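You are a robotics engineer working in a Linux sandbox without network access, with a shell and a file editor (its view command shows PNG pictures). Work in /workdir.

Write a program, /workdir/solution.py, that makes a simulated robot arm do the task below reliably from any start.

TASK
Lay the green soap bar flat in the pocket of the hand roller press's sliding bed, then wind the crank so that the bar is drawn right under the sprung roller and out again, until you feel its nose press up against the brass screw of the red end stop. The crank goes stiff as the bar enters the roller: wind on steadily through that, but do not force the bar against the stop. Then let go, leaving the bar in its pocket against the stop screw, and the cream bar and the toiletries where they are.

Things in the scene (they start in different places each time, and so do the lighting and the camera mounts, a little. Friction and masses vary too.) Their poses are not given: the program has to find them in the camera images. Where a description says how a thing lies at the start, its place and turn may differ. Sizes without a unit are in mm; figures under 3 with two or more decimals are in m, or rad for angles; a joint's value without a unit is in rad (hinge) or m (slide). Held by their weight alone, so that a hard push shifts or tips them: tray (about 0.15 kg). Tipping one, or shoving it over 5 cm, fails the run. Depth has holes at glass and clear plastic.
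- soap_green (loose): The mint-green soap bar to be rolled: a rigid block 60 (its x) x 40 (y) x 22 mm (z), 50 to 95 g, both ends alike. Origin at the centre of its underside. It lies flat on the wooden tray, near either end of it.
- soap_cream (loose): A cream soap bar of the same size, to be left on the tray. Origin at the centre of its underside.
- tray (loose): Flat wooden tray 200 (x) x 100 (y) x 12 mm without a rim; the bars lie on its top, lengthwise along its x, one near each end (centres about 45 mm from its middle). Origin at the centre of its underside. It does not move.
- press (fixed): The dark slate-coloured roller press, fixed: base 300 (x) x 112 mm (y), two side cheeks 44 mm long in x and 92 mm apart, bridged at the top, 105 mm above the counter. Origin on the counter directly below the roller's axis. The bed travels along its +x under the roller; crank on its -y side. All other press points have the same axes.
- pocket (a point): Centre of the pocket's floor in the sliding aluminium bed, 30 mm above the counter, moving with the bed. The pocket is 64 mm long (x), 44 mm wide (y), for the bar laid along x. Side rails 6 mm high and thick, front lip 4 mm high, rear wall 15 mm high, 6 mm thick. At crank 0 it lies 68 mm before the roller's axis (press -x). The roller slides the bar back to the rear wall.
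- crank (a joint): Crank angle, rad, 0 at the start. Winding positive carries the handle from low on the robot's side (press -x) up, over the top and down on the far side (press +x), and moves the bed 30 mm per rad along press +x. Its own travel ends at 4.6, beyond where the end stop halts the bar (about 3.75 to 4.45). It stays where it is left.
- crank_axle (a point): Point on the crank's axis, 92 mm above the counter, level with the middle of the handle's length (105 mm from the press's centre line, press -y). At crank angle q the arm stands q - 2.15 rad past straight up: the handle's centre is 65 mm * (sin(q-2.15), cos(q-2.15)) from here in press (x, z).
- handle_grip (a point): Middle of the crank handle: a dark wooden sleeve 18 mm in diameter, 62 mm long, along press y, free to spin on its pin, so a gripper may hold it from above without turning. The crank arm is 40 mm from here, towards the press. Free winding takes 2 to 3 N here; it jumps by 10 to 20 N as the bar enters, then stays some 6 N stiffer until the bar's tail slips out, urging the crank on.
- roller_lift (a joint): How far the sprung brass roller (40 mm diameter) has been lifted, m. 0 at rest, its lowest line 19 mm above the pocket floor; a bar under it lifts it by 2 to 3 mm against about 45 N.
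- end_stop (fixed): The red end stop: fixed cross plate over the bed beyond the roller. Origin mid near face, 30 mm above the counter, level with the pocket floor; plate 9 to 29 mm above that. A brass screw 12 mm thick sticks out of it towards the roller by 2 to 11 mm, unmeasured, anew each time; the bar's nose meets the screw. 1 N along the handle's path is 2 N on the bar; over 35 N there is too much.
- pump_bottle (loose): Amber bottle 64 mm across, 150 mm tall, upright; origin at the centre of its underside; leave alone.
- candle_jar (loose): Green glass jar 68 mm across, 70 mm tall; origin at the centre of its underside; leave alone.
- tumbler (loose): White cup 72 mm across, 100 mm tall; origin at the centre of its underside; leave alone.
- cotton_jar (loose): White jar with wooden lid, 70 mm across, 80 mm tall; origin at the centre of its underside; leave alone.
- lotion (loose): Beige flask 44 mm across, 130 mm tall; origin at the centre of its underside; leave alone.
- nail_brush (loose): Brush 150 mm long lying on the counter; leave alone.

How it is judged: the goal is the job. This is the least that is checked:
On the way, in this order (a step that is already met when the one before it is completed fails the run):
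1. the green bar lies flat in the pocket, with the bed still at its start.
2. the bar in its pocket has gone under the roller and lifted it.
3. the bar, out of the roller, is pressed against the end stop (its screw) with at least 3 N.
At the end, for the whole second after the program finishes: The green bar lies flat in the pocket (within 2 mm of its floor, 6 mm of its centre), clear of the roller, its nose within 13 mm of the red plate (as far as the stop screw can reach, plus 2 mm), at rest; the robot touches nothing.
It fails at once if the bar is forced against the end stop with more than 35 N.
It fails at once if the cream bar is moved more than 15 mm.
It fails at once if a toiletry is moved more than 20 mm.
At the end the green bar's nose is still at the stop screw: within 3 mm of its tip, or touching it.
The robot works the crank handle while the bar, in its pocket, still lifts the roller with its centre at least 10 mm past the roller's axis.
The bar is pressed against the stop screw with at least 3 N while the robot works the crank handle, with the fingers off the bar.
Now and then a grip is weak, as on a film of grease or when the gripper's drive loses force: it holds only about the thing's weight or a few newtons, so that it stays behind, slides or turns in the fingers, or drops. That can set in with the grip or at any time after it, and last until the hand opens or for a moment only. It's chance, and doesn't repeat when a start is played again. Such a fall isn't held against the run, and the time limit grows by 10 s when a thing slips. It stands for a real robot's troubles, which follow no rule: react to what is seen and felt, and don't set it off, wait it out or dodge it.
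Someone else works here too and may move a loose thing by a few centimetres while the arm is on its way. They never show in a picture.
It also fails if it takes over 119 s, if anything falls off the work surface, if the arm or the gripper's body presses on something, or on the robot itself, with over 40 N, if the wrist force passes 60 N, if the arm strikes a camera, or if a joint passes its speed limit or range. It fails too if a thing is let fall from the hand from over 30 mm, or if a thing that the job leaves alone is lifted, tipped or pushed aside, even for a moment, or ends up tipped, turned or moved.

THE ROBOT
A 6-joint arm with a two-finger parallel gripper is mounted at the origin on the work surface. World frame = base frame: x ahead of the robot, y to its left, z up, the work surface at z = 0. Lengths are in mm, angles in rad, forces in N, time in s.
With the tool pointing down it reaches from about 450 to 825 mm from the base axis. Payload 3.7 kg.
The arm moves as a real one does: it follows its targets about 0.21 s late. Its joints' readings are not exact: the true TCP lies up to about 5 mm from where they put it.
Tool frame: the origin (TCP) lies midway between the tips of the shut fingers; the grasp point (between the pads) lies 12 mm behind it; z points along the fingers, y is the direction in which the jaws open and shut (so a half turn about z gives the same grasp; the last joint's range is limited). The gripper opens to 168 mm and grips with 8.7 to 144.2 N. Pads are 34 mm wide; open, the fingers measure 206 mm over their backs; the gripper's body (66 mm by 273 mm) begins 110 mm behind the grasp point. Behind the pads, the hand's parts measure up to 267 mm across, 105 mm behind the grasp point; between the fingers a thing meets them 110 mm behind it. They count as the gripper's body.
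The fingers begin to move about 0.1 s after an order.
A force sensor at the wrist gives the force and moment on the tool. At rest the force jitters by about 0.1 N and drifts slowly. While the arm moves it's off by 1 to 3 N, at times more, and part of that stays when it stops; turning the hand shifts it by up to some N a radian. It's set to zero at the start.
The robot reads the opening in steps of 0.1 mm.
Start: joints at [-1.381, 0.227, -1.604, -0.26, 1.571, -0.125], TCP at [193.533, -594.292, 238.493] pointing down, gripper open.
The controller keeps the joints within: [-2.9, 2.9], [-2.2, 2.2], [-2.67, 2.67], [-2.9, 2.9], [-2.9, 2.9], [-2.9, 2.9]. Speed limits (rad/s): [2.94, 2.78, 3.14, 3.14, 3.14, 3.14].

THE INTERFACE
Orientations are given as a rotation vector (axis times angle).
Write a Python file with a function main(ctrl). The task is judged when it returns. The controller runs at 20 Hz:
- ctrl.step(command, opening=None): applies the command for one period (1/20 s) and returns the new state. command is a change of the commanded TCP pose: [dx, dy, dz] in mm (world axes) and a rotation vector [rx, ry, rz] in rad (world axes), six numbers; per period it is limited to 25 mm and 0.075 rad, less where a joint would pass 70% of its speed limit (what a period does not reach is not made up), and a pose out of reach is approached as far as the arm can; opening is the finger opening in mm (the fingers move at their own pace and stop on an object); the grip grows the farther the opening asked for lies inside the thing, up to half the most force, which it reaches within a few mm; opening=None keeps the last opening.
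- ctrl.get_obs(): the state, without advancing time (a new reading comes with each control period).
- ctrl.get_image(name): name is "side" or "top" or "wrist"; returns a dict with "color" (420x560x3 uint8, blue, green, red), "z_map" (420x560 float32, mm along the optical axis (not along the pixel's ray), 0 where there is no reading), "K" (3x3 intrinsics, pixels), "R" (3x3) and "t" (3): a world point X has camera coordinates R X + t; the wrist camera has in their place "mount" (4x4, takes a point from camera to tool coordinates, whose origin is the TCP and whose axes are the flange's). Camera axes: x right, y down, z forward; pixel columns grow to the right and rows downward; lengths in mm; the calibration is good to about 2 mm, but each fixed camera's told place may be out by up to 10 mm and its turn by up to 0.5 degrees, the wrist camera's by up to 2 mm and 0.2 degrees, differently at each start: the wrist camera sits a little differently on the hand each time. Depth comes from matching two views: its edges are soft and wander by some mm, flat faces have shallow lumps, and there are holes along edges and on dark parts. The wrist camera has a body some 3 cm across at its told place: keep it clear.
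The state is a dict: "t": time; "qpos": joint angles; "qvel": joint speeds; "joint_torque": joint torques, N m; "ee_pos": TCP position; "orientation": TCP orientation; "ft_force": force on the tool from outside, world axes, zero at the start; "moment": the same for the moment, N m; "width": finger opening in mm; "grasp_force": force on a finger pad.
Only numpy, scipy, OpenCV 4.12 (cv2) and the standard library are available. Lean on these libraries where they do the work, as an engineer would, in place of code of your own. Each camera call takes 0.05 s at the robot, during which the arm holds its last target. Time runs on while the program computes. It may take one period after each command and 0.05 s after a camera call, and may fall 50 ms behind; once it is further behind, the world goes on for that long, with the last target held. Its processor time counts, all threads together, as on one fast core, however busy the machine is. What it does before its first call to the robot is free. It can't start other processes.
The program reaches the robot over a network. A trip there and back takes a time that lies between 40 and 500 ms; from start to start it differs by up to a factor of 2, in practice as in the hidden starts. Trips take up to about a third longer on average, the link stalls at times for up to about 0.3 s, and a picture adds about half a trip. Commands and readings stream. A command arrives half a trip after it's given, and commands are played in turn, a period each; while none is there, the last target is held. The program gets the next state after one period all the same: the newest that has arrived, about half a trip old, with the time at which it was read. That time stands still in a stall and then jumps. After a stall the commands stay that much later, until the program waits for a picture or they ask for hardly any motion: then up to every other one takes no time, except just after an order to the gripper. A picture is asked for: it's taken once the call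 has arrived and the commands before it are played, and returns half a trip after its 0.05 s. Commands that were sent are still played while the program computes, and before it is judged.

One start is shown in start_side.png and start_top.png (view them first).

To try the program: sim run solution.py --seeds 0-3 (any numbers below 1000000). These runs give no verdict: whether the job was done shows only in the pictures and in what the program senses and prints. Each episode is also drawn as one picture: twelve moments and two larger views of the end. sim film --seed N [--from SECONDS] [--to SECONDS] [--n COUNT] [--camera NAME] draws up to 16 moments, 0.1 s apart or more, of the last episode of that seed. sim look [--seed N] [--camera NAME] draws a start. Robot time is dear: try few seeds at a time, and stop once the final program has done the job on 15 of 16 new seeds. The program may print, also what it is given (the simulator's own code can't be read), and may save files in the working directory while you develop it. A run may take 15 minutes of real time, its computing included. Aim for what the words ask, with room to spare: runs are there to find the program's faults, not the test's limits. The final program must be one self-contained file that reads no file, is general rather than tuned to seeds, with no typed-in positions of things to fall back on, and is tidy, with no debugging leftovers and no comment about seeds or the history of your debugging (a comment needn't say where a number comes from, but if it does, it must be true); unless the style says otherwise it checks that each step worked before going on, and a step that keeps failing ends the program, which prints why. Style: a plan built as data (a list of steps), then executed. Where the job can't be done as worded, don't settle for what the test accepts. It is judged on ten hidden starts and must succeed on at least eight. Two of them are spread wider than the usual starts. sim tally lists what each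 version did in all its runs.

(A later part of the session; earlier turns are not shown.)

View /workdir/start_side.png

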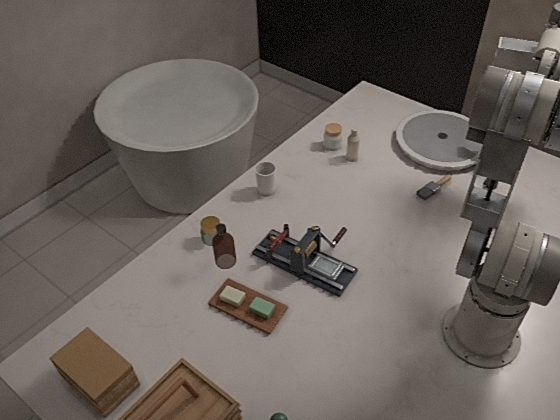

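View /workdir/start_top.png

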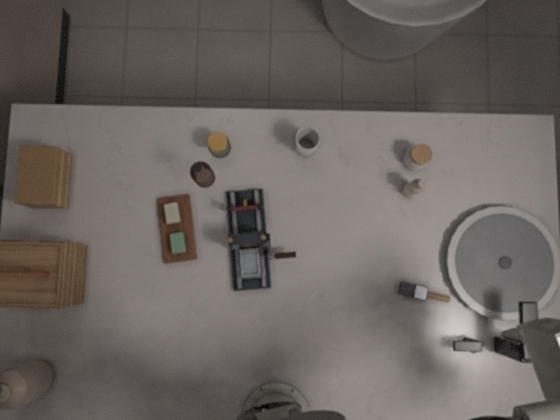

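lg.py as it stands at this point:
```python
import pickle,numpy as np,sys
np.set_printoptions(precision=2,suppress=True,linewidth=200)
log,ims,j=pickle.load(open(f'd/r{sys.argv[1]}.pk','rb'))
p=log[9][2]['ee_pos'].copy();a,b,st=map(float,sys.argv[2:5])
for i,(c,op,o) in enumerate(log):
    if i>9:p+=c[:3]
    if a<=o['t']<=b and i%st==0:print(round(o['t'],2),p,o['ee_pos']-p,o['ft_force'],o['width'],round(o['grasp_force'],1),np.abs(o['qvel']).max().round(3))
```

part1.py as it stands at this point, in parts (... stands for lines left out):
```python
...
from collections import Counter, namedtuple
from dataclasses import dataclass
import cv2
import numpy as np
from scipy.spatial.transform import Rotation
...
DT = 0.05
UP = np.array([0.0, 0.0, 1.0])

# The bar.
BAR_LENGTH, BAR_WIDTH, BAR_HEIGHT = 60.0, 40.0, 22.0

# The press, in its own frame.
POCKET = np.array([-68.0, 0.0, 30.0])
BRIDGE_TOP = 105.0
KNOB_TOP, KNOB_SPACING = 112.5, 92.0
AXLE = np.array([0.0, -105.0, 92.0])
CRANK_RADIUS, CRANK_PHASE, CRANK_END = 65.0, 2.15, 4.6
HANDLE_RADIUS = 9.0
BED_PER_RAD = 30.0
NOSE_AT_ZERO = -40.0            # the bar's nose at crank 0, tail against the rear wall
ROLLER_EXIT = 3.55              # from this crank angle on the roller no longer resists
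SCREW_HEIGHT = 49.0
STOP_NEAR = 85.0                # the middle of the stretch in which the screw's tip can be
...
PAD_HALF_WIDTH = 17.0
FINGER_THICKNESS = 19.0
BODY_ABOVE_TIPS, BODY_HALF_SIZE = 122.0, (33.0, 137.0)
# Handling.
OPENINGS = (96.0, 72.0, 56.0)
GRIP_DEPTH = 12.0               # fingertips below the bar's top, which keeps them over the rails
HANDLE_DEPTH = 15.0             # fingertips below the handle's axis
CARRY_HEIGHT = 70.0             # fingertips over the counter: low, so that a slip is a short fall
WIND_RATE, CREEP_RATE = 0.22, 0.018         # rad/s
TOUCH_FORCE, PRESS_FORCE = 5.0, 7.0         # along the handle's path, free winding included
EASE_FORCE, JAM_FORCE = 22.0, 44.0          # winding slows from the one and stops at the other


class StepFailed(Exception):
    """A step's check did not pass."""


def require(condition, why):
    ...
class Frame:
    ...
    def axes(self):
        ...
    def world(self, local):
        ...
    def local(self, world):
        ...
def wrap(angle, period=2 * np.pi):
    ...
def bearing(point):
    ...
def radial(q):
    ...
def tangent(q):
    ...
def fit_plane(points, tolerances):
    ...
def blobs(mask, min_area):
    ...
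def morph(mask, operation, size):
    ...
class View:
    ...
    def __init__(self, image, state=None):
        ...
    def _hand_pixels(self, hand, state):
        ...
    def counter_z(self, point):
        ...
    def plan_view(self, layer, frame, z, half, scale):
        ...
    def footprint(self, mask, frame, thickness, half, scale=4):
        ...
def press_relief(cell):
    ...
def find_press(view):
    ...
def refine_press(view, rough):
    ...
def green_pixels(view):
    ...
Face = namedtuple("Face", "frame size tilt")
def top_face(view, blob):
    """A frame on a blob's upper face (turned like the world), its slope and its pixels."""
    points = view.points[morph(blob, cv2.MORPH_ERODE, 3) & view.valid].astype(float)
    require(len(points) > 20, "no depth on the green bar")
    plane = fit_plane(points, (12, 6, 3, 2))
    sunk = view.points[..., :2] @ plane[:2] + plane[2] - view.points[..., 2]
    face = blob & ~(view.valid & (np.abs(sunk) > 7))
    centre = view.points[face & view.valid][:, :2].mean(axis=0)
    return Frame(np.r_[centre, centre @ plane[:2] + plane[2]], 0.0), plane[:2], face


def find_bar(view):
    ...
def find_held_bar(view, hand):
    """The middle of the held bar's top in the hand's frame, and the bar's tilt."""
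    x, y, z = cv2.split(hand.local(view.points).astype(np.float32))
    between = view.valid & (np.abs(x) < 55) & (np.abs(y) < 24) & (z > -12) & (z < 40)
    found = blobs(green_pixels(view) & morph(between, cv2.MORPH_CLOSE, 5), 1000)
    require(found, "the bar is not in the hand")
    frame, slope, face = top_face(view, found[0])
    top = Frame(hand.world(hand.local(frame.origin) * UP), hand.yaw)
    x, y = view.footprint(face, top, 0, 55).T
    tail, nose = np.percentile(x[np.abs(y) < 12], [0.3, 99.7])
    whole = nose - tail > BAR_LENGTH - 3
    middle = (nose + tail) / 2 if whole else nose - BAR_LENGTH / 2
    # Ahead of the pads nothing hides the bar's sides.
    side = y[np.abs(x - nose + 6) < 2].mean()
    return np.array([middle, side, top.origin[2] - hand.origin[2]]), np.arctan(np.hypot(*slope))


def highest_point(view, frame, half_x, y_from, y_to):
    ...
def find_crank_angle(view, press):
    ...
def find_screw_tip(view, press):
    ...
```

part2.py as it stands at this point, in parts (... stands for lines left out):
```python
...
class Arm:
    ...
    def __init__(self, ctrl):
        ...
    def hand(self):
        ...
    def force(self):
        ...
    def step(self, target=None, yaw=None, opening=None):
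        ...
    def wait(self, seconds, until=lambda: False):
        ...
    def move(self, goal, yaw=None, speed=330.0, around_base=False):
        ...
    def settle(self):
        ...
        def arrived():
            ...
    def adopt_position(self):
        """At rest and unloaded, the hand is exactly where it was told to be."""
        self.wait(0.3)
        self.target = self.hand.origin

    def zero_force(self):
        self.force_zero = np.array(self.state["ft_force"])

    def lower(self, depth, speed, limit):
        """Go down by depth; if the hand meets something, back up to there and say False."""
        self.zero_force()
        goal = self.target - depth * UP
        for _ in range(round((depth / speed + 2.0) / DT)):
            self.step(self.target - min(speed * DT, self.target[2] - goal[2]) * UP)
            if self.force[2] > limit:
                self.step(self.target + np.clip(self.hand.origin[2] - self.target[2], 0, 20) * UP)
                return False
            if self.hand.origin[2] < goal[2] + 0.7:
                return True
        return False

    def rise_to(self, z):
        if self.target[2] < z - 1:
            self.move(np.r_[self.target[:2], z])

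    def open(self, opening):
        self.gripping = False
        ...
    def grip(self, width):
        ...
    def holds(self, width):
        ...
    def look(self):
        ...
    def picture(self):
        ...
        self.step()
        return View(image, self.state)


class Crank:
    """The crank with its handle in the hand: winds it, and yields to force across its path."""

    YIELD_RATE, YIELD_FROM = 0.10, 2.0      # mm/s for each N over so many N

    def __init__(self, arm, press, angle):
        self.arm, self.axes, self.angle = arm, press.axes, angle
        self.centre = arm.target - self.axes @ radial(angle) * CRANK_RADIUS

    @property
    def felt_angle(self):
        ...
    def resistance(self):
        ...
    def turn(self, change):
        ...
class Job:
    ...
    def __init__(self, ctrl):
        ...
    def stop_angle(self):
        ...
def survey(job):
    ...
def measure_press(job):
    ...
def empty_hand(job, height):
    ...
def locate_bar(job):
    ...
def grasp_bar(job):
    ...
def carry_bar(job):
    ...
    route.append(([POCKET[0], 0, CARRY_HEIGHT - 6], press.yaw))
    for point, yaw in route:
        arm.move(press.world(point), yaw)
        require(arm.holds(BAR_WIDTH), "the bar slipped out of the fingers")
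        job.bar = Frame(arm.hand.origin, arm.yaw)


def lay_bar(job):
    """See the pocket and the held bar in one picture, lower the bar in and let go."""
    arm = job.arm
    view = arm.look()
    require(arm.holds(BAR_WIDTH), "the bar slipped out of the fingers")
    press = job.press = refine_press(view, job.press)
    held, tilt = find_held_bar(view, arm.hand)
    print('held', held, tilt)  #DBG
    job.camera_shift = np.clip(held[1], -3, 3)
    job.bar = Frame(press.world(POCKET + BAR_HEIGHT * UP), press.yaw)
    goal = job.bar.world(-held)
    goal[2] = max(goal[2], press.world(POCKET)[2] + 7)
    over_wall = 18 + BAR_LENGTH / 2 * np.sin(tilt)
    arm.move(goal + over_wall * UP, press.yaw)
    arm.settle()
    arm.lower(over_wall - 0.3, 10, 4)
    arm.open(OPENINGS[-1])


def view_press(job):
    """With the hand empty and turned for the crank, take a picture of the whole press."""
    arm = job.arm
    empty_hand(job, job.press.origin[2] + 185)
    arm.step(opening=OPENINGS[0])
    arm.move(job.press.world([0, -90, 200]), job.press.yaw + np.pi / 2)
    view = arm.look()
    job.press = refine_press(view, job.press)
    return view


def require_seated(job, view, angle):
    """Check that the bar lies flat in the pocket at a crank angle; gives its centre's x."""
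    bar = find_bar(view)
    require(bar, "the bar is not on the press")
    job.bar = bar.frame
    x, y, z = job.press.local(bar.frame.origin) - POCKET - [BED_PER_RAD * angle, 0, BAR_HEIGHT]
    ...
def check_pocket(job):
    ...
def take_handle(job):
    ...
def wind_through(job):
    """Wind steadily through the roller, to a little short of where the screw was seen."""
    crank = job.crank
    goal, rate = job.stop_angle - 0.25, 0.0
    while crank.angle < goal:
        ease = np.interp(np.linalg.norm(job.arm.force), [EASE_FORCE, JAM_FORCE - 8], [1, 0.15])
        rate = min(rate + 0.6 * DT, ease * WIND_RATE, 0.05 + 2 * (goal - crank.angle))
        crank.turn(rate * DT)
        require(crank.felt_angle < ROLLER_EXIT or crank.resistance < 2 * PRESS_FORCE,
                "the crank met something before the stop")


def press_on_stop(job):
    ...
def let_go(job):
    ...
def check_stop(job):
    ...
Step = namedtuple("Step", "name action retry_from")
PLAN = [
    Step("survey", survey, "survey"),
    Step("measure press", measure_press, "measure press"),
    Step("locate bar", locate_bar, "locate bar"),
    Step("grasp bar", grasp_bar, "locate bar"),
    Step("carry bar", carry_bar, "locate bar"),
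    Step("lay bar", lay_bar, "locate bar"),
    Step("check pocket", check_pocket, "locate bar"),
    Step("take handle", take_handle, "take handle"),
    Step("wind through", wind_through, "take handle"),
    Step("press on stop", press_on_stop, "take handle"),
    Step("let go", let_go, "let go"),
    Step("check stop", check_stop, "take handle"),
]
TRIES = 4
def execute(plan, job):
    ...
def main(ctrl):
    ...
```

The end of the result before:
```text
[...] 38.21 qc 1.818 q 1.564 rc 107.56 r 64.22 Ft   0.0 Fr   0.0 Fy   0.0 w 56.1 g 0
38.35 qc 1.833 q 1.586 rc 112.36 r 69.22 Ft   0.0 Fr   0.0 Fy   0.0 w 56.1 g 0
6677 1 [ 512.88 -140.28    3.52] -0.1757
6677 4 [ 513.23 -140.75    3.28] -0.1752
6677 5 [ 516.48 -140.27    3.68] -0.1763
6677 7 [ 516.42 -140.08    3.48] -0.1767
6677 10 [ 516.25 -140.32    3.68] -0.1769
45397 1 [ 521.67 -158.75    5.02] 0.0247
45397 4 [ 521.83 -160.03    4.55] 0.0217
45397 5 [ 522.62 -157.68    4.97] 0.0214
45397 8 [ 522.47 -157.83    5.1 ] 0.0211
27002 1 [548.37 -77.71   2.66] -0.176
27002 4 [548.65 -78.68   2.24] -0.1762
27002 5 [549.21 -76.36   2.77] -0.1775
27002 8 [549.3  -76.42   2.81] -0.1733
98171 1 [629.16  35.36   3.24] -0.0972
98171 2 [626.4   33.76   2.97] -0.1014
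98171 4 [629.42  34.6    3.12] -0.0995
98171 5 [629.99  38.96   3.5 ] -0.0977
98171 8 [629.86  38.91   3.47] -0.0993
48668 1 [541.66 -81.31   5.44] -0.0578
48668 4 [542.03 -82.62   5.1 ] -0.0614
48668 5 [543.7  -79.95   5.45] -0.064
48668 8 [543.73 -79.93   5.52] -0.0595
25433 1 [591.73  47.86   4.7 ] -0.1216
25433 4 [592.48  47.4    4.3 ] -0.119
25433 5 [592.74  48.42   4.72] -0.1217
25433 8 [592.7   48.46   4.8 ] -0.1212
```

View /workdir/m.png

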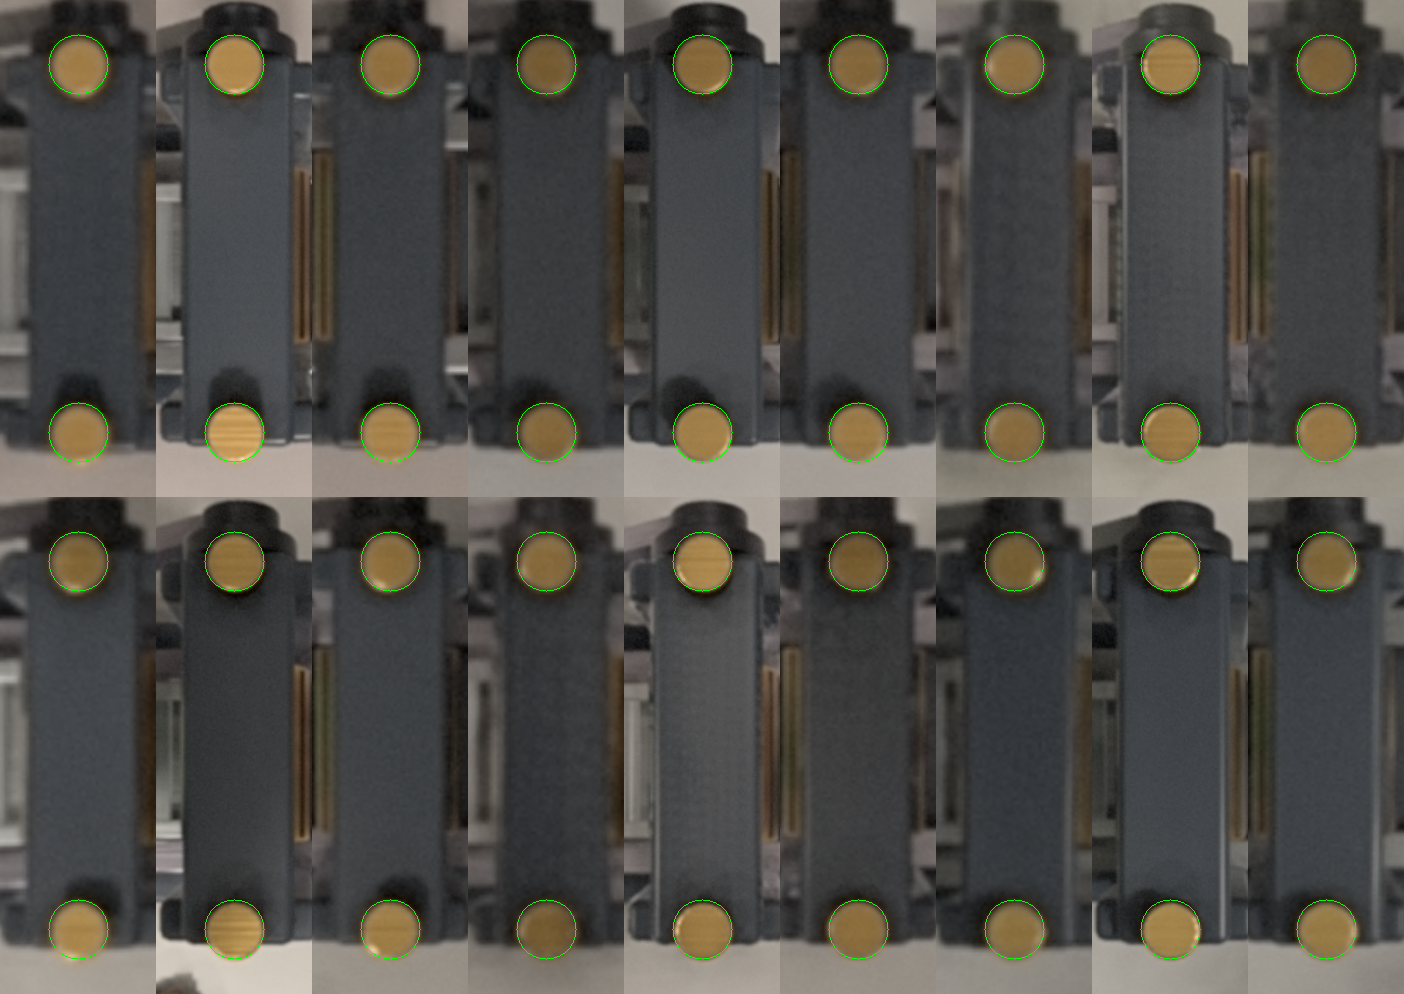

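```bash
cd /workdir; cat > a5.py <<'E'
import pickle,sys
from part1 import *
np.set_printoptions(precision=2,suppress=True,linewidth=200)
out=[]
for n in sys.argv[1:]:
    log,ims,j=pickle.load(open(f'd/r{n}.pk','rb'));pr=Frame(*j['press'])
    k=[i for i,im in enumerate(ims) if 'o' in im and 37<im['o']['width']<43][-1];im=ims[k];v=View(im,im['o']);p=refine_press(v,pr)
    t0=im['o']['t'];print(n,'look',p.local(im['o']['ee_pos']))
    L=[o for _,_,o in log if o['t']>t0];e=[i for i,o in enumerate(L) if o['width']>44][0]
    for o in L[8:e+6:10]:print('   ',round(o['t'],2),p.local(o['ee_pos']),o['ft_force']-L[0]['ft_force'],o['width'])
    a=v.plan_view(im['color'],Frame(p.world([-68,0,0]),p.yaw),p.local(im['o']['ee_pos'])[2]+12,45,4).astype('u1').copy()
    im2=ims[k+1];v2=View(im2,im2['o']);p2=refine_press(v2,pr)
    b=v2.plan_view(im2['color'],Frame(p2.world([-68,0,0]),p2.yaw),52,45,4).astype('u1').copy()
    c=v2.plan_view(im2['color'],Frame(p2.world([-68,0,0]),p2.yaw),36,45,4).astype('u1').copy()
    for x in(a,b):cv2.rectangle(x,(60,100),(300,260),(0,0,255))
    cv2.rectangle(c,(52,68),(308,292),(0,0,255))
    out.append(np.vstack([a,b,c]))
cv2.imwrite('m.png',np.hstack(out))
E
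python3 a5.py 6677 45397 27002 98171 48668
```

View /workdir/m.png

```text
6677 look [-68.43   0.49  64.24]
    17.01 [-67.01   0.05  63.7 ] [ 0.78 -0.28  0.68] 39.565999999999995
    17.52 [-67.96   0.31  58.36] [-0.01 -0.1  -0.03] 39.565999999999995
    18.0 [-68.08   0.63  56.6 ] [-0.06 -0.15  0.04] 39.565999999999995
    18.5 [-67.75   0.7   51.9 ] [ 3.34 -0.21  0.36] 39.565999999999995
    18.97 [-68.75   0.99  53.25] [0.04 0.24 0.73] 55.772000000000006
45397 look [-68.12   1.1   64.5 ]
    18.38 [-66.93   0.38  62.87] [ 0.04 -0.18  0.78] 39.565999999999995
    18.88 [-68.34   1.24  58.24] [-0.12 -0.08 -0.07] 39.565999999999995
    19.36 [-68.43   1.3   55.21] [-0.29 -0.57  0.14] 39.565999999999995
    19.88 [-68.05   1.74  51.68] [-1.09 -0.02  0.5 ] 40.734
27002 look [-68.47   1.    64.42]
    16.48 [-66.83   0.61  63.38] [-0.05  0.04  1.15] 39.711999999999996
    16.98 [-67.08   0.36  58.01] [ 0.03 -0.18 -0.04] 39.711999999999996
    17.43 [-66.84   0.33  56.29] [ 0.08 -0.14 -0.27] 39.711999999999996
    17.97 [-67.     0.35  50.75] [ 0.1   0.07 -0.06] 39.711999999999996
    18.46 [-67.     0.35  45.83] [-0.11 -0.06  0.03] 39.711999999999996
    18.98 [-67.09   0.37  40.73] [ 0.01 -0.16 -0.14] 39.711999999999996
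    19.47 [-66.86   0.34  40.38] [ 0.06 -0.09  0.74] 55.480000000000004
98171 look [-68.35   0.7   64.12]
    17.1 [-67.49   0.62  64.13] [ 0.1  -0.2   0.69] 39.565999999999995
    17.59 [-67.52   0.77  58.18] [-0.19 -0.22 -0.03] 39.565999999999995
    18.1 [-67.38   1.08  56.73] [ 0.08 -0.06  0.05] 39.565999999999995
    18.57 [-67.32   1.08  52.44] [ 1.67 -0.13  0.27] 39.565999999999995
    19.02 [-67.3    1.08  47.98] [ 3.03 -0.03  0.63] 39.565999999999995
    19.59 [-67.28   1.08  42.25] [ 5.3  -0.47  1.11] 39.565999999999995
    20.1 [-67.26   1.08  40.45] [ 5.27 -0.53  1.24] 39.565999999999995
48668 look [-68.45   1.08  64.33]
    17.76 [-67.43   0.79  64.03] [ 0.17 -0.    0.79] 39.565999999999995
    18.3 [-67.81   0.89  58.23] [-0.09 -0.17  0.17] 39.565999999999995
    18.8 [-67.87   1.11  55.86] [-0.03  0.1   0.42] 39.565999999999995
    19.27 [-67.61   1.09  51.37] [ 2.84 -0.31  0.35] 39.565999999999995
```

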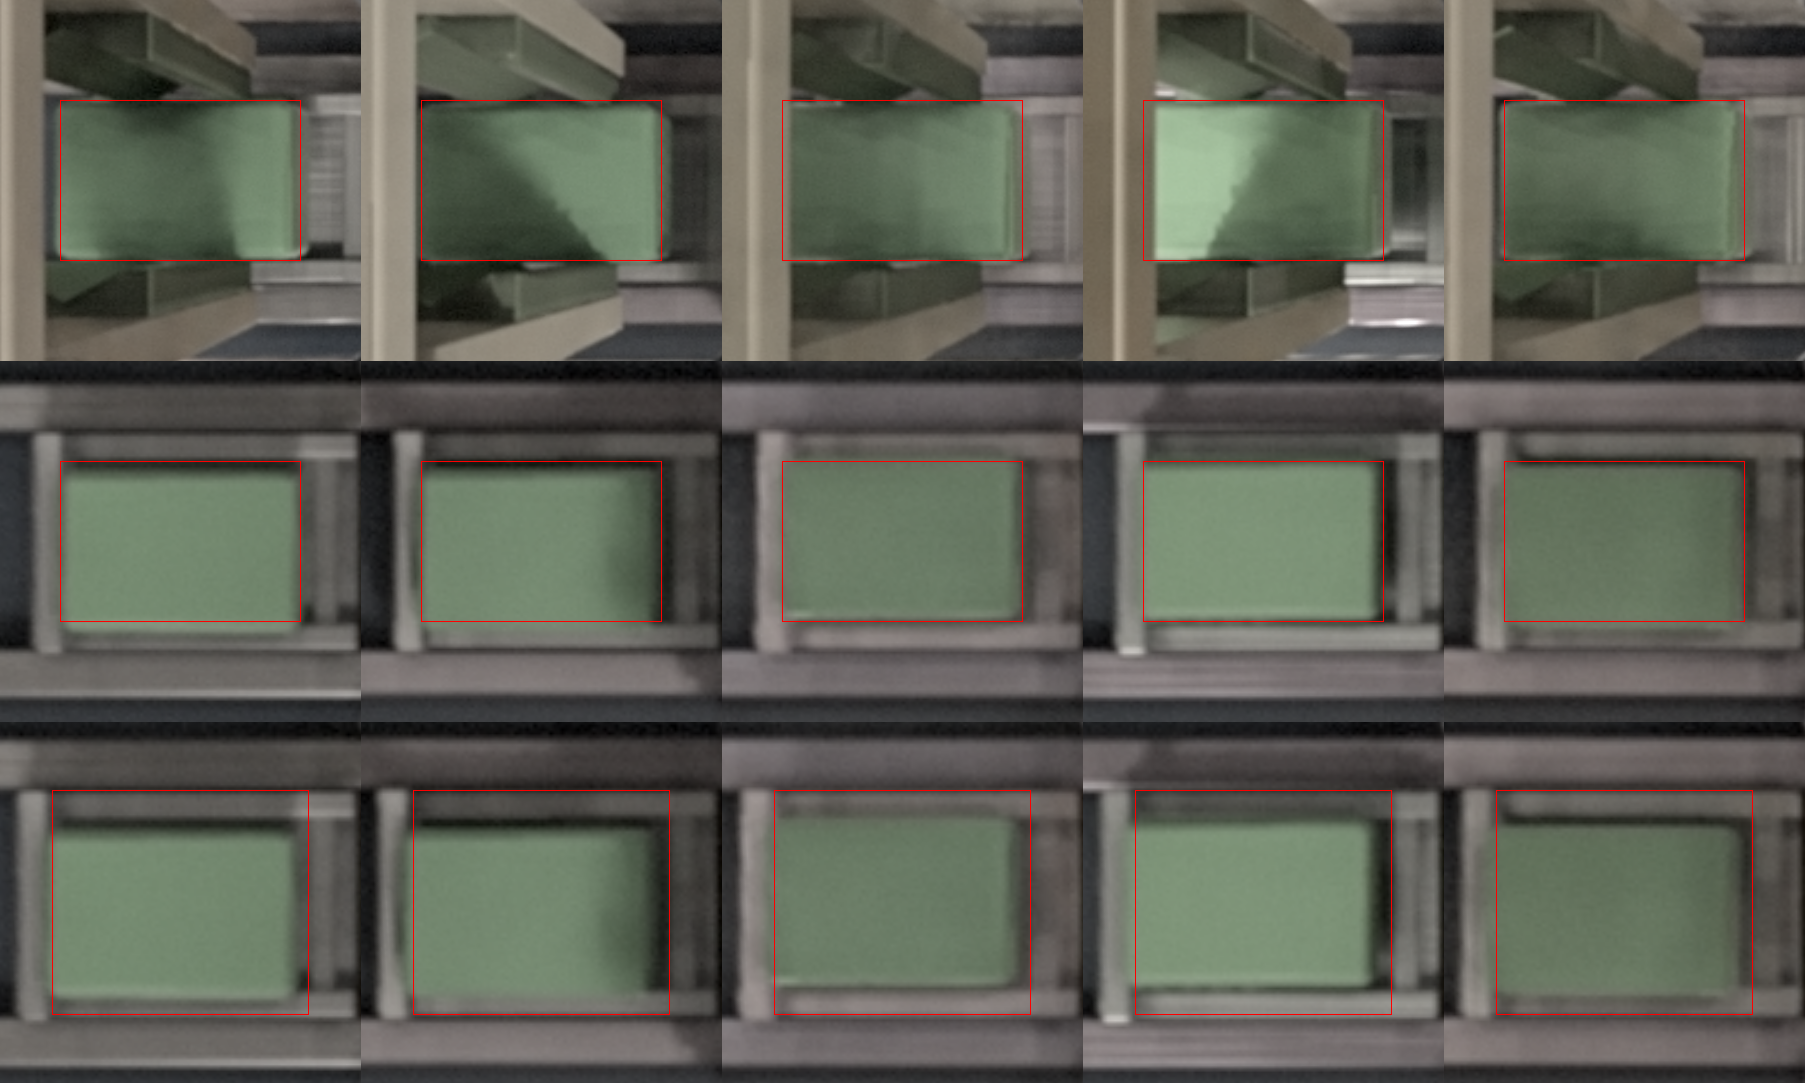

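```bash
cd /workdir; sed -i 's/for o in L\[8:e+6:10\]/for o in L[max(e-26,0):e+2:2]/; s/,o\[.width.\])$/,o["width"],(o["moment"]-L[0]["moment"])*10)/' a5.py; python3 a5.py 6677 45397 98171 48668 25433;  python3 lg.py 98171 17.9 21 3
```

```text
6677 look [-68.43   0.49  64.24]
    17.52 [-67.96   0.31  58.36] [-0.01 -0.1  -0.03] 39.565999999999995 [ 0.04 -0.1  -0.18]
    17.59 [-67.98   0.35  58.33] [ 0.13 -0.07 -0.11] 39.565999999999995 [ 0.17  0.01 -0.12]
    17.72 [-68.06   0.51  58.18] [-0.   -0.13 -0.2 ] 39.565999999999995 [ 0.18 -0.04 -0.11]
    17.81 [-68.     0.56  58.08] [0.01 0.   0.07] 39.565999999999995 [ 0.18 -0.   -0.19]
    17.91 [-67.96   0.58  57.53] [-0.17 -0.21  0.24] 39.565999999999995 [ 0.16  0.02 -0.11]
    18.0 [-68.08   0.63  56.6 ] [-0.06 -0.15  0.04] 39.565999999999995 [ 0.11 -0.04 -0.05]
    18.12 [-68.19   0.66  55.34] [0.21 0.04 0.03] 39.565999999999995 [ 0.08  0.01 -0.05]
    18.19 [-68.19   0.67  54.59] [ 0.3  -0.2   0.09] 39.565999999999995 [ 0.13 -0.12 -0.09]
    18.27 [-67.84   0.57  54.09] [-1.16  0.65  7.42] 39.565999999999995 [ 1.87  6.48 -0.19]
    18.39 [-67.76   0.7   52.98] [ 2.46 -0.59  0.32] 39.565999999999995 [-1.07 -7.21 -0.46]
    18.5 [-67.75   0.7   51.9 ] [ 3.34 -0.21  0.36] 39.565999999999995 [-1.47 -9.46 -0.53]
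    18.61 [-67.74   0.7   50.82] [ 3.91 -0.83  0.52] 39.565999999999995 [ -2.01 -11.68  -0.76]
    18.7 [-67.84   0.81  50.58] [12.93 -4.01 -2.06] 39.565999999999995 [-10.37 -38.22  -0.87]
    18.79 [-69.1    1.26  51.02] [-0.25  0.5   0.33] 47.012 [ 0.32  0.41 -0.12]
45397 look [-68.12   1.1   64.5 ]
    18.62 [-68.52   1.3   58.1 ] [-0.07 -0.11  0.03] 39.565999999999995 [ 0.05  0.06 -0.02]
    18.71 [-68.33   1.18  58.27] [-0.12 -0.13 -0.18] 39.565999999999995 [-0.13 -0.08  0.18]
    18.82 [-68.32   1.22  58.25] [-0.13 -0.15 -0.19] 39.565999999999995 [ 0.   -0.03  0.13]
    18.93 [-68.35   1.25  58.23] [-0.11 -0.04 -0.06] 39.565999999999995 [-0.07  0.07  0.08]
    19.0 [-68.28   1.21  58.29] [-0.09 -0.12 -0.03] 39.565999999999995 [-0.04  0.07  0.02]
    19.12 [-68.08   1.09  57.95] [-0.1  -0.19  0.09] 39.565999999999995 [-0.05  0.    0.12]
    19.21 [-68.21   1.17  57.02] [ 0.08 -0.22 -0.01] 39.565999999999995 [ 0.04  0.09 -0.02]
    19.32 [-68.41   1.28  55.57] [-0.13 -0.34  0.01] 39.565999999999995 [-0.1   0.1  -0.04]
    19.4 [-68.44   1.3   54.77] [ 0.01 -0.59 -0.14] 39.565999999999995 [-0.    0.01  0.02]
    19.52 [-67.78   0.91  54.26] [-1.52  0.2   9.59] 39.565999999999995 [ 1.34  8.45 -0.22]
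    19.62 [-67.64   1.23  53.27] [ 4.   -0.18  0.56] 39.565999999999995 [ -0.01 -11.71   0.56]
    19.71 [-67.64   1.38  52.34] [ 5.61 -0.12  0.7 ] 39.565999999999995 [  0.41 -16.04   0.78]
    19.82 [-67.68   1.53  51.58] [ 8.86 -1.65 -0.89] 39.565999999999995 [ -3.49 -25.51   1.58]
    19.93 [-68.89   1.86  51.76] [-1.07 -0.06  0.01] 45.844 [0.27 0.95 0.1 ]
98171 look [-68.35   0.7   64.12]
    18.94 [-67.3    1.08  48.72] [ 3.  -0.2  0.5] 39.565999999999995 [-0.71 -8.15  0.56]
    18.99 [-67.3    1.08  48.23] [ 2.9  -0.3   0.47] 39.565999999999995 [-0.69 -8.57  0.55]
    19.07 [-67.3    1.08  47.48] [ 3.04 -0.2   0.78] 39.565999999999995 [-0.74 -9.34  0.73]
    19.25 [-67.29   1.08  45.66] [ 3.98 -0.48  0.9 ] 39.565999999999995 [ -0.8  -11.38   0.76]
    19.34 [-67.29   1.08  44.74] [ 4.33 -0.47  0.62] 39.565999999999995 [ -1.04 -12.44   0.83]
    19.44 [-67.29   1.08  43.74] [ 4.8  -0.58  1.12] 39.565999999999995 [ -1.04 -13.56   0.95]
    19.54 [-67.28   1.08  42.74] [ 5.37 -0.52  0.86] 39.565999999999995 [ -1.31 -14.71   0.96]
    19.65 [-67.27   1.08  41.68] [ 5.46 -0.27  0.9 ] 39.565999999999995 [ -1.26 -15.28   0.99]
    19.75 [-67.27   1.08  40.9 ] [ 6.16 -0.63  1.09] 39.565999999999995 [ -1.41 -16.68   1.06]
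    19.81 [-67.27   1.08  40.65] [ 5.95 -0.49  1.08] 39.565999999999995 [ -1.31 -16.45   1.14]
    19.95 [-67.27   1.08  40.47] [ 5.45 -0.7   1.11] 39.565999999999995 [ -1.38 -15.09   1.02]
    20.05 [-67.27   1.08  40.45] [ 5.19 -0.56  1.21] 39.565999999999995 [ -1.28 -14.78   1.03]
    20.15 [-67.26   1.09  40.45] [ 5.84 -0.27  0.74] 39.858 [ -0.41 -16.85   1.  ]
    20.24 [-67.8    1.07  39.99] [-0.18 -0.14  0.94] 49.202000000000005 [-0.05  0.11  0.09]
48668 look [-68.45   1.08  64.33]
    18.19 [-67.78   0.88  58.26] [-0.14 -0.14  0.14] 39.565999999999995 [-0.05 -0.01  0.  ]
    18.3 [-67.81   0.89  58.23] [-0.09 -0.17  0.17] 39.565999999999995 [ 0.05  0.03 -0.01]
    18.38 [-67.84   0.9   58.21] [-0.21 -0.16  0.05] 39.565999999999995 [0.06 0.01 0.07]
    18.49 [-67.76   0.88  58.27] [-0.16 -0.03  0.16] 39.565999999999995 [0.16 0.1  0.07]
    18.57 [-67.56   0.86  58.23] [ 0.04 -0.03  0.34] 39.565999999999995 [-0.01 -0.05  0.03]
    18.7 [-67.71   1.02  57.  ] [ 0.13 -0.28  0.24] 39.565999999999995 [ 0.09 -0.2   0.17]
    18.8 [-67.87   1.11  55.86] [-0.03  0.1   0.42] 39.565999999999995 [-0.02  0.04  0.11]
    18.89 [-67.9    1.13  54.92] [-0.25 -0.22 -0.01] 39.565999999999995 [ 0.02 -0.07  0.03]
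    18.97 [-67.81   1.11  54.27] [-1.07  0.21  4.76] 39.565999999999995 [ 0.67  4.   -0.04]
    19.1 [-67.62   1.08  53.11] [ 1.71 -0.28  0.5 ] 39.565999999999995 [-0.16 -5.21  0.37]
    19.18 [-67.62   1.09  52.36] [2.02 0.06 0.51] 39.565999999999995 [-0.31 -6.47  0.52]
    19.27 [-67.61   1.09  51.37] [ 2.84 -0.31  0.35] 39.565999999999995 [-0.36 -8.02  0.52]
    19.38 [-67.75   1.2   51.2 ] [10.81 -0.97 -0.25] 39.858 [ -2.35 -30.05   1.42]
    19.45 [-68.73   1.43  51.41] [-0.45 -0.11  0.37] 45.844 [0.24 0.72 0.  ]
25433 look [-68.8    0.55  64.4 ]
    20.97 [-68.02   0.77  48.58] [ 3.47 -0.34  0.61] 39.565999999999995 [ -1.15 -10.16  -0.52]
    21.03 [-68.01   0.77  47.91] [ 3.92 -0.41  0.46] 39.565999999999995 [ -1.34 -10.84  -0.48]
    21.16 [-68.01   0.77  46.67] [ 4.37 -0.61  0.59] 39.565999999999995 [ -1.49 -12.56  -0.63]
    21.26 [-68.     0.77  45.68] [ 4.91 -0.71  0.66] 39.565999999999995 [ -1.6  -13.84  -0.72]
    21.36 [-68.     0.77  44.71] [ 5.07 -0.53  0.76] 39.565999999999995 [ -1.71 -14.6   -0.91]
    21.45 [-67.99   0.77  43.83] [ 5.15 -0.57  0.9 ] 39.565999999999995 [ -1.71 -14.59  -0.81]
    21.57 [-67.99   0.77  42.69] [ 5.14 -0.6   0.42] 39.565999999999995 [ -1.77 -14.6   -0.78]
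    21.66 [-67.98   0.77  41.79] [ 5.57 -0.38  0.56] 39.565999999999995 [ -1.78 -15.02  -0.83]
    21.75 [-67.98   0.77  41.03] [ 5.96 -0.75  0.51] 39.565999999999995 [ -1.89 -16.6   -0.92]
    21.85 [-67.97   0.77  40.62] [ 5.8  -0.73  0.84] 39.565999999999995 [ -1.87 -16.16  -0.88]
    21.94 [-67.97   0.77  40.52] [ 5.58 -0.59  0.6 ] 39.565999999999995 [ -1.79 -15.43  -0.85]
    22.01 [-67.97   0.77  40.5 ] [ 5.42 -0.55  0.76] 39.565999999999995 [ -1.79 -14.96  -0.85]
    22.07 [-67.97   0.77  40.5 ] [ 5.4  -0.77  0.74] 39.565999999999995 [ -1.69 -14.79  -0.79]
    22.26 [-68.4    0.8   40.15] [-0.09 -0.16  0.41] 45.844 [-0.17  0.19 -0.02]
18.05 [562.33  42.57  55.26] [ 0.25 -0.22  5.12] [ 0.04 -0.31 -0.59] 39.565999999999995 72.0 0.023
18.17 [562.33  42.57  53.76] [ 0.08 -0.2   5.38] [-0.38 -0.75 -0.68] 39.565999999999995 72.0 0.032
18.32 [562.33  42.57  52.26] [-0.   -0.2   5.35] [-0.58 -0.43 -0.73] 39.565999999999995 72.0 0.029
18.47 [562.33  42.57  50.76] [ 0.2  -0.21  5.74] [ 1.09 -0.58 -0.67] 39.565999999999995 72.0 0.031
18.62 [562.33  42.57  49.26] [ 0.22 -0.21  5.81] [ 1.32 -0.51 -0.26] 39.565999999999995 72.0 0.035
18.78 [562.33  42.57  47.76] [ 0.23 -0.21  5.65] [ 2.22 -0.68 -0.49] 39.565999999999995 72.0 0.034
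18.94 [562.33  42.57  46.26] [ 0.23 -0.21  5.58] [ 2.85 -0.61 -0.44] 39.565999999999995 72.0 0.032
19.02 [562.33  42.57  44.76] [ 0.24 -0.21  6.34] [ 2.88 -0.43 -0.31] 39.565999999999995 72.0 0.034
19.25 [562.33  42.57  43.26] [ 0.25 -0.21  5.52] [ 3.83 -0.88 -0.03] 39.565999999999995 72.0 0.034
19.39 [562.33  42.57  42.89] [ 0.25 -0.22  4.48] [ 4.41 -0.91  0.01] 39.565999999999995 72.0 0.032
19.54 [562.33  42.57  42.89] [ 0.25 -0.21  2.98] [ 5.22 -0.93 -0.08] 39.565999999999995 72.0 0.031
19.7 [562.33  42.57  42.89] [ 0.26 -0.22  1.47] [ 5.58 -0.77 -0.06] 39.565999999999995 72.0 0.023
19.81 [562.33  42.57  42.89] [ 0.26 -0.22  0.89] [ 5.8  -0.89  0.15] 39.565999999999995 72.0 0.007
20.0 [562.33  42.57  42.89] [ 0.27 -0.22  0.7 ] [ 5.31 -0.93  0.25] 39.565999999999995 72.0 0.003
20.15 [562.33  42.57  42.89] [ 0.27 -0.21  0.68] [ 5.69 -0.67 -0.19] 39.858 19.2 0.002
20.29 [562.33  42.57  42.89] [-0.41 -0.17  0.09] [-0.37 -0.59 -0.12] 53.582 0.0 0.003
20.43 [562.33  42.57  47.77] [-0.43 -0.17 -4.82] [-0.27 -0.66  0.2 ] 55.918 0.0 0.004
20.52 [562.33  42.57  71.64] [ -0.43  -0.17 -28.69] [-0.17 -0.47  0.06] 55.918 0.0 0.003
20.75 [562.33  42.57 108.58] [ -0.56  -0.16 -65.72] [ 0.07 -0.85  0.1 ] 56.064 0.0 0.021
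20.88 [562.33  42.57 147.51] [  -2.62   -0.03 -103.8 ] [-0.18 -0.9  -1.94] 56.064 0.0 0.216
```

```bash
cd /workdir; python3 - <<'E'
s=open('part1.py').read()
s=s.replace("(np.abs(sunk) > 7)","(np.abs(sunk) > 4.5)")
s=s.replace("EASE_FORCE, JAM_FORCE = 22.0, 44.0","EASE_FORCE, JAM_FORCE = 30.0, 46.0")
s=s.replace('''    tail, nose = np.percentile(x[np.abs(y) < 12], [0.3, 99.7])
    whole = nose - tail > BAR_LENGTH - 3
    middle = (nose + tail) / 2 if whole else nose - BAR_LENGTH / 2
    # Ahead of the pads nothing hides the bar's sides.
    side = y[np.abs(x - nose + 6) < 2].mean()
    return np.array([middle, side, top.origin[2] - hand.origin[2]]), np.arctan(np.hypot(*slope))
''','''    # The hand may hide the bar's tail and flanks, but not its nose.
    nose = np.percentile(x, 99.7)
    side = y[np.abs(x - nose + 6) < 2].mean()
    tilt = np.arctan(np.hypot(*slope))
    along = nose - BAR_LENGTH / 2 * np.cos(tilt)
    return np.array([along, side, top.origin[2] - hand.origin[2]]), tilt
''')
s=s.replace("BRIDGE_TOP = 105.0\n","POCKET_PLAY = 2.0               # between the centred bar and each wall\nRAIL_HEIGHT, WALL_HEIGHT = 6.0, 15.0\nBRIDGE_TOP = 105.0\n")
open('part1.py','w').write(s)
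s=open('part2.py').read()
s=s.replace("YIELD_RATE, YIELD_FROM = 0.10, 2.0 ","YIELD_RATE, YIELD_FROM = 0.03, 2.0 ").replace("[EASE_FORCE, JAM_FORCE - 8], [1, 0.15]","[EASE_FORCE, JAM_FORCE], [1, 0.1]").replace("rate + 0.6 * DT","rate + 0.3 * DT")
a=s.index("    def lower(");b=s.index("    def rise_to")
s=s[:a]+'''    def probe(self, direction, distance, speed, limit):
        """Advance with care. On meeting something, go back to where that was and say True."""
        self.zero_force()
        start = self.target
        for count in range(1, round((distance / speed + 1.5) / DT)):
            self.step(start + min(count * speed * DT, distance) * direction)
            reached = (self.hand.origin - start) @ direction
            if -self.force @ direction > limit:
                self.step(start + max(reached, (self.target - start) @ direction - 20) * direction)
                return True
            if reached > distance - 0.5:
                break
        return False

    def lower(self, depth, speed, limit):
        """Go down with care; says whether the way was free."""
        return not self.probe(-UP, depth, speed, limit)

'''+s[b:]
a=s.index("def lay_bar");b=s.index("def view_press")
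s=s[:a]+'''def lay_bar(job):
    """Dip the bar in ahead of its place, feel for the rear wall, centre it and set it down."""
    arm = job.arm
    view = arm.look()
    require(arm.holds(BAR_WIDTH), "the bar slipped out of the fingers")
    press = job.press = refine_press(view, job.press)
    held, tilt = find_held_bar(view, arm.hand)
    print('held', held, tilt)  #DBG
    job.camera_shift = np.clip(held[1], -3, 3)
    job.bar = Frame(press.world(POCKET + BAR_HEIGHT * UP), press.yaw)
    seat = job.bar.world(-held)
    seat[2] = max(seat[2], press.world(POCKET)[2] + RAIL_HEIGHT + 1)
    forward = press.axes[:, 0]
    over_wall = WALL_HEIGHT + 4 + BAR_LENGTH / 2 * np.sin(tilt)
    over_rails = (RAIL_HEIGHT + WALL_HEIGHT) / 2 - 1

    arm.move(seat + 4 * forward + over_wall * UP, press.yaw)
    arm.settle()
    if arm.lower(over_wall - over_rails, 12, 4):
        if arm.probe(-forward, 11, 4, 2.5):
            print('wall', (arm.target - seat) @ forward)  #DBG
            arm.move(arm.target + POCKET_PLAY * forward)
        else:
            arm.move(seat + over_rails * UP)
        arm.wait(0.8)
        print('down', arm.lower(over_rails - 0.2, 8, 5), arm.target[2] - seat[2], arm.force)  #DBG
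    require(arm.holds(BAR_WIDTH), "the bar slipped out of the fingers")
    arm.open(OPENINGS[-1])


'''+s[b:]
open('part2.py','w').write(s)
E
cat part1.py part2.py hook.py > dev.py; sim run dev.py --seeds 2,3,8-11
```

```text
seed 2: ran (71.13 s, 0.24 s of it while the program computed)
  peaks (forces smoothed over 0.04 s; joint_speed as a share of its limit): {'wrist_N': 33.94, 'joint_speed': 0.4}
  printed:
    bar [564.61 189.75  37.41] -0.42 [59.91 39.44] 0.002 1.1 96.0
    held [-1.   -0.88 12.11] 0.003
    wall -0.571
    down True 0.2 [-0.21  0.03 -0.1 ]
    seated [ 1.45 -0.19 -0.47] 0.015 [60.42 39.47] -0.015
    tip 84.25 87.436
    grip -0.015 -0.015 [-3.48  4.06  6.81]
    pause 3.89 3.893 3.86 4.142
    touch 0.059 5.901
    pressed 9.081
    seated [-2.08  0.52  0.34] 0.009 [60.85 40.05] 4.2
    gap -1.675
    69.6 s: the bar is rolled and lies against the stop screw.
    peak Ft at stop 9.2 free 1.6
    saved 6677
seed 3: ran (69.64 s, 0.07 s of it while the program computed)
  peaks (forces smoothed over 0.04 s; joint_speed as a share of its limit): {'wrist_N': 38.58, 'joint_speed': 0.39}
  printed:
    bar [342.47 352.11  38.17] 0.08 [59.9  38.69] 0.005 1.4 96.0
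    held [-0.5  -0.55 12.05] 0.004
    wall -0.611
    down True 0.2 [0.22 0.13 0.04]
    seated [ 0.68  0.44 -0.22] 0.006 [59.72 39.46] -0.01
    tip 75.5 77.456
    grip -0.01 -0.015 [ 2.54  0.4  -0.75]
    pause 3.6 3.601 3.592 3.85
    touch 0.065 5.572
    pressed 10.033
    seated [0.39 0.87 0.21] 0.003 [55.  39.5] 3.91
    gap -4.187
    68.2 s: the bar is rolled and lies against the stop screw.
    peak Ft at stop 10.0 free 1.7
    saved 45397
seed 8: ran (70.02 s, 0.05 s of it while the program computed)
  peaks (forces smoothed over 0.04 s; joint_speed as a share of its limit): {'wrist_N': 40.8, 'joint_speed': 0.4}
  printed:
    bar [539.08 194.45  38.14] -0.32 [59.77 38.74] 0.006 0.6 96.0
    held [-0.25  0.11 12.06] 0.005
    wall -0.425
    down True 0.2 [-0.11 -0.16 -0.14]
    seated [ 0.92  0.07 -0.62] 0.008 [60.21 39.36] -0.02
    tip 88.75 90.414
    grip -0.02 -0.02 [-9.43  3.85 11.63]
    pause 4.03 4.044 4.0 4.292
    touch 0.046 5.439
    pressed 7.228
    seated [-2.61 -0.57  0.41] 0.015 [59.96 38.76] 4.33
    gap -0.542
    68.5 s: the bar is rolled and lies against the stop screw.
    peak Ft at stop 7.3 free 1.4
    saved 32254
seed 9: ran (68.2 s, 0.11 s of it while the program computed)
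  peaks (forces smoothed over 0.04 s; joint_speed as a share of its limit): {'wrist_N': 37.61, 'joint_speed': 0.39}
  printed:
    bar [505.96 184.78  38.48] -0.29 [59.43 38.55] 0.003 1.1 96.0
    held [-1.5  -1.65 11.97] 0.006
    wall -0.833
    down True 0.2 [-0.05  0.39 -0.02]
    seated [ 1.53  1.01 -0.33] 0.011 [60.63 39.34] -0.02
    tip 88.75 89.795
    grip -0.02 -0.02 [-2.68  2.41  4.01]
    pause 4.025 4.042 4.002 4.292
    touch 0.031 5.201
    pressed 7.241
    seated [-3.4   0.52  0.5 ] 0.015 [60.02 39.06] 4.31
    gap 0.853
    66.7 s: the bar is rolled and lies against the stop screw.
    peak Ft at stop 7.3 free 1.5
    saved 46834
seed 10: ran (71.98 s, 0.17 s of it while the program computed)
  peaks (forces smoothed over 0.04 s; joint_speed as a share of its limit): {'wrist_N': 40.35, 'joint_speed': 0.4}
  printed:
    bar [548.6  304.77  36.8 ] 0.05 [58.85 37.91] 0.005 0.8 96.0
    held [-0.75  1.12 12.12] 0.004
    wall -0.671
    down True 0.2 [-0.11  0.1  -0.3 ]
    seated [ 1.55 -0.77 -0.22] 0.009 [59.64 40.15] -0.015
    tip 82.5 84.134
    grip -0.015 -0.02 [-0.68  0.73  1.26]
    pause 3.825 3.834 3.82 4.083
    touch 0.048 5.288
    pressed 8.644
    seated [-2.3  -0.22  0.16] 0.011 [58.67 39.56] 4.135
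    gap -1.254
    70.4 s: the bar is rolled and lies against the stop screw.
    peak Ft at stop 8.6 free 1.3
    saved 96370
seed 11: ran (70.54 s, 0.11 s of it while the program computed)
  peaks (forces smoothed over 0.04 s; joint_speed as a share of its limit): {'wrist_N': 36.7, 'joint_speed': 0.41}
  printed:
    bar [460.72 317.88  36.74] -0.19 [59.4  38.02] 0.001 1.3 96.0
    held [-0.25 -1.39 12.07] 0.0
    wall -0.4
    down True 0.2 [ 0.17 -0.36 -0.32]
    seated [ 1.5   0.5  -0.63] 0.016 [60.03 40.28] -0.015
    tip 74.75 77.855
    grip -0.015 -0.015 [-1.74  1.81  3.24]
    pause 3.575 3.576 3.567 3.825
    touch 0.038 5.683
    pressed 10.107
    seated [1.91 0.24 0.41] 0.004 [52.88 40.4 ] 3.86
    gap -4.965
    69.0 s: the bar is rolled and lies against the stop screw.
    peak Ft at stop 11.9 free 1.5
    saved 20274
seed 2 drawn, picture: /workdir/pics/film_22_2.png
seed 3 drawn, picture: /workdir/pics/film_22_3.png
seed 8 drawn, picture: /workdir/pics/film_22_8.png
seed 9 drawn, picture: /workdir/pics/film_22_9.png
seed 10 drawn, picture: /workdir/pics/film_22_10.png
seed 11 drawn, picture: /workdir/pics/film_22_11.png
6 run
```

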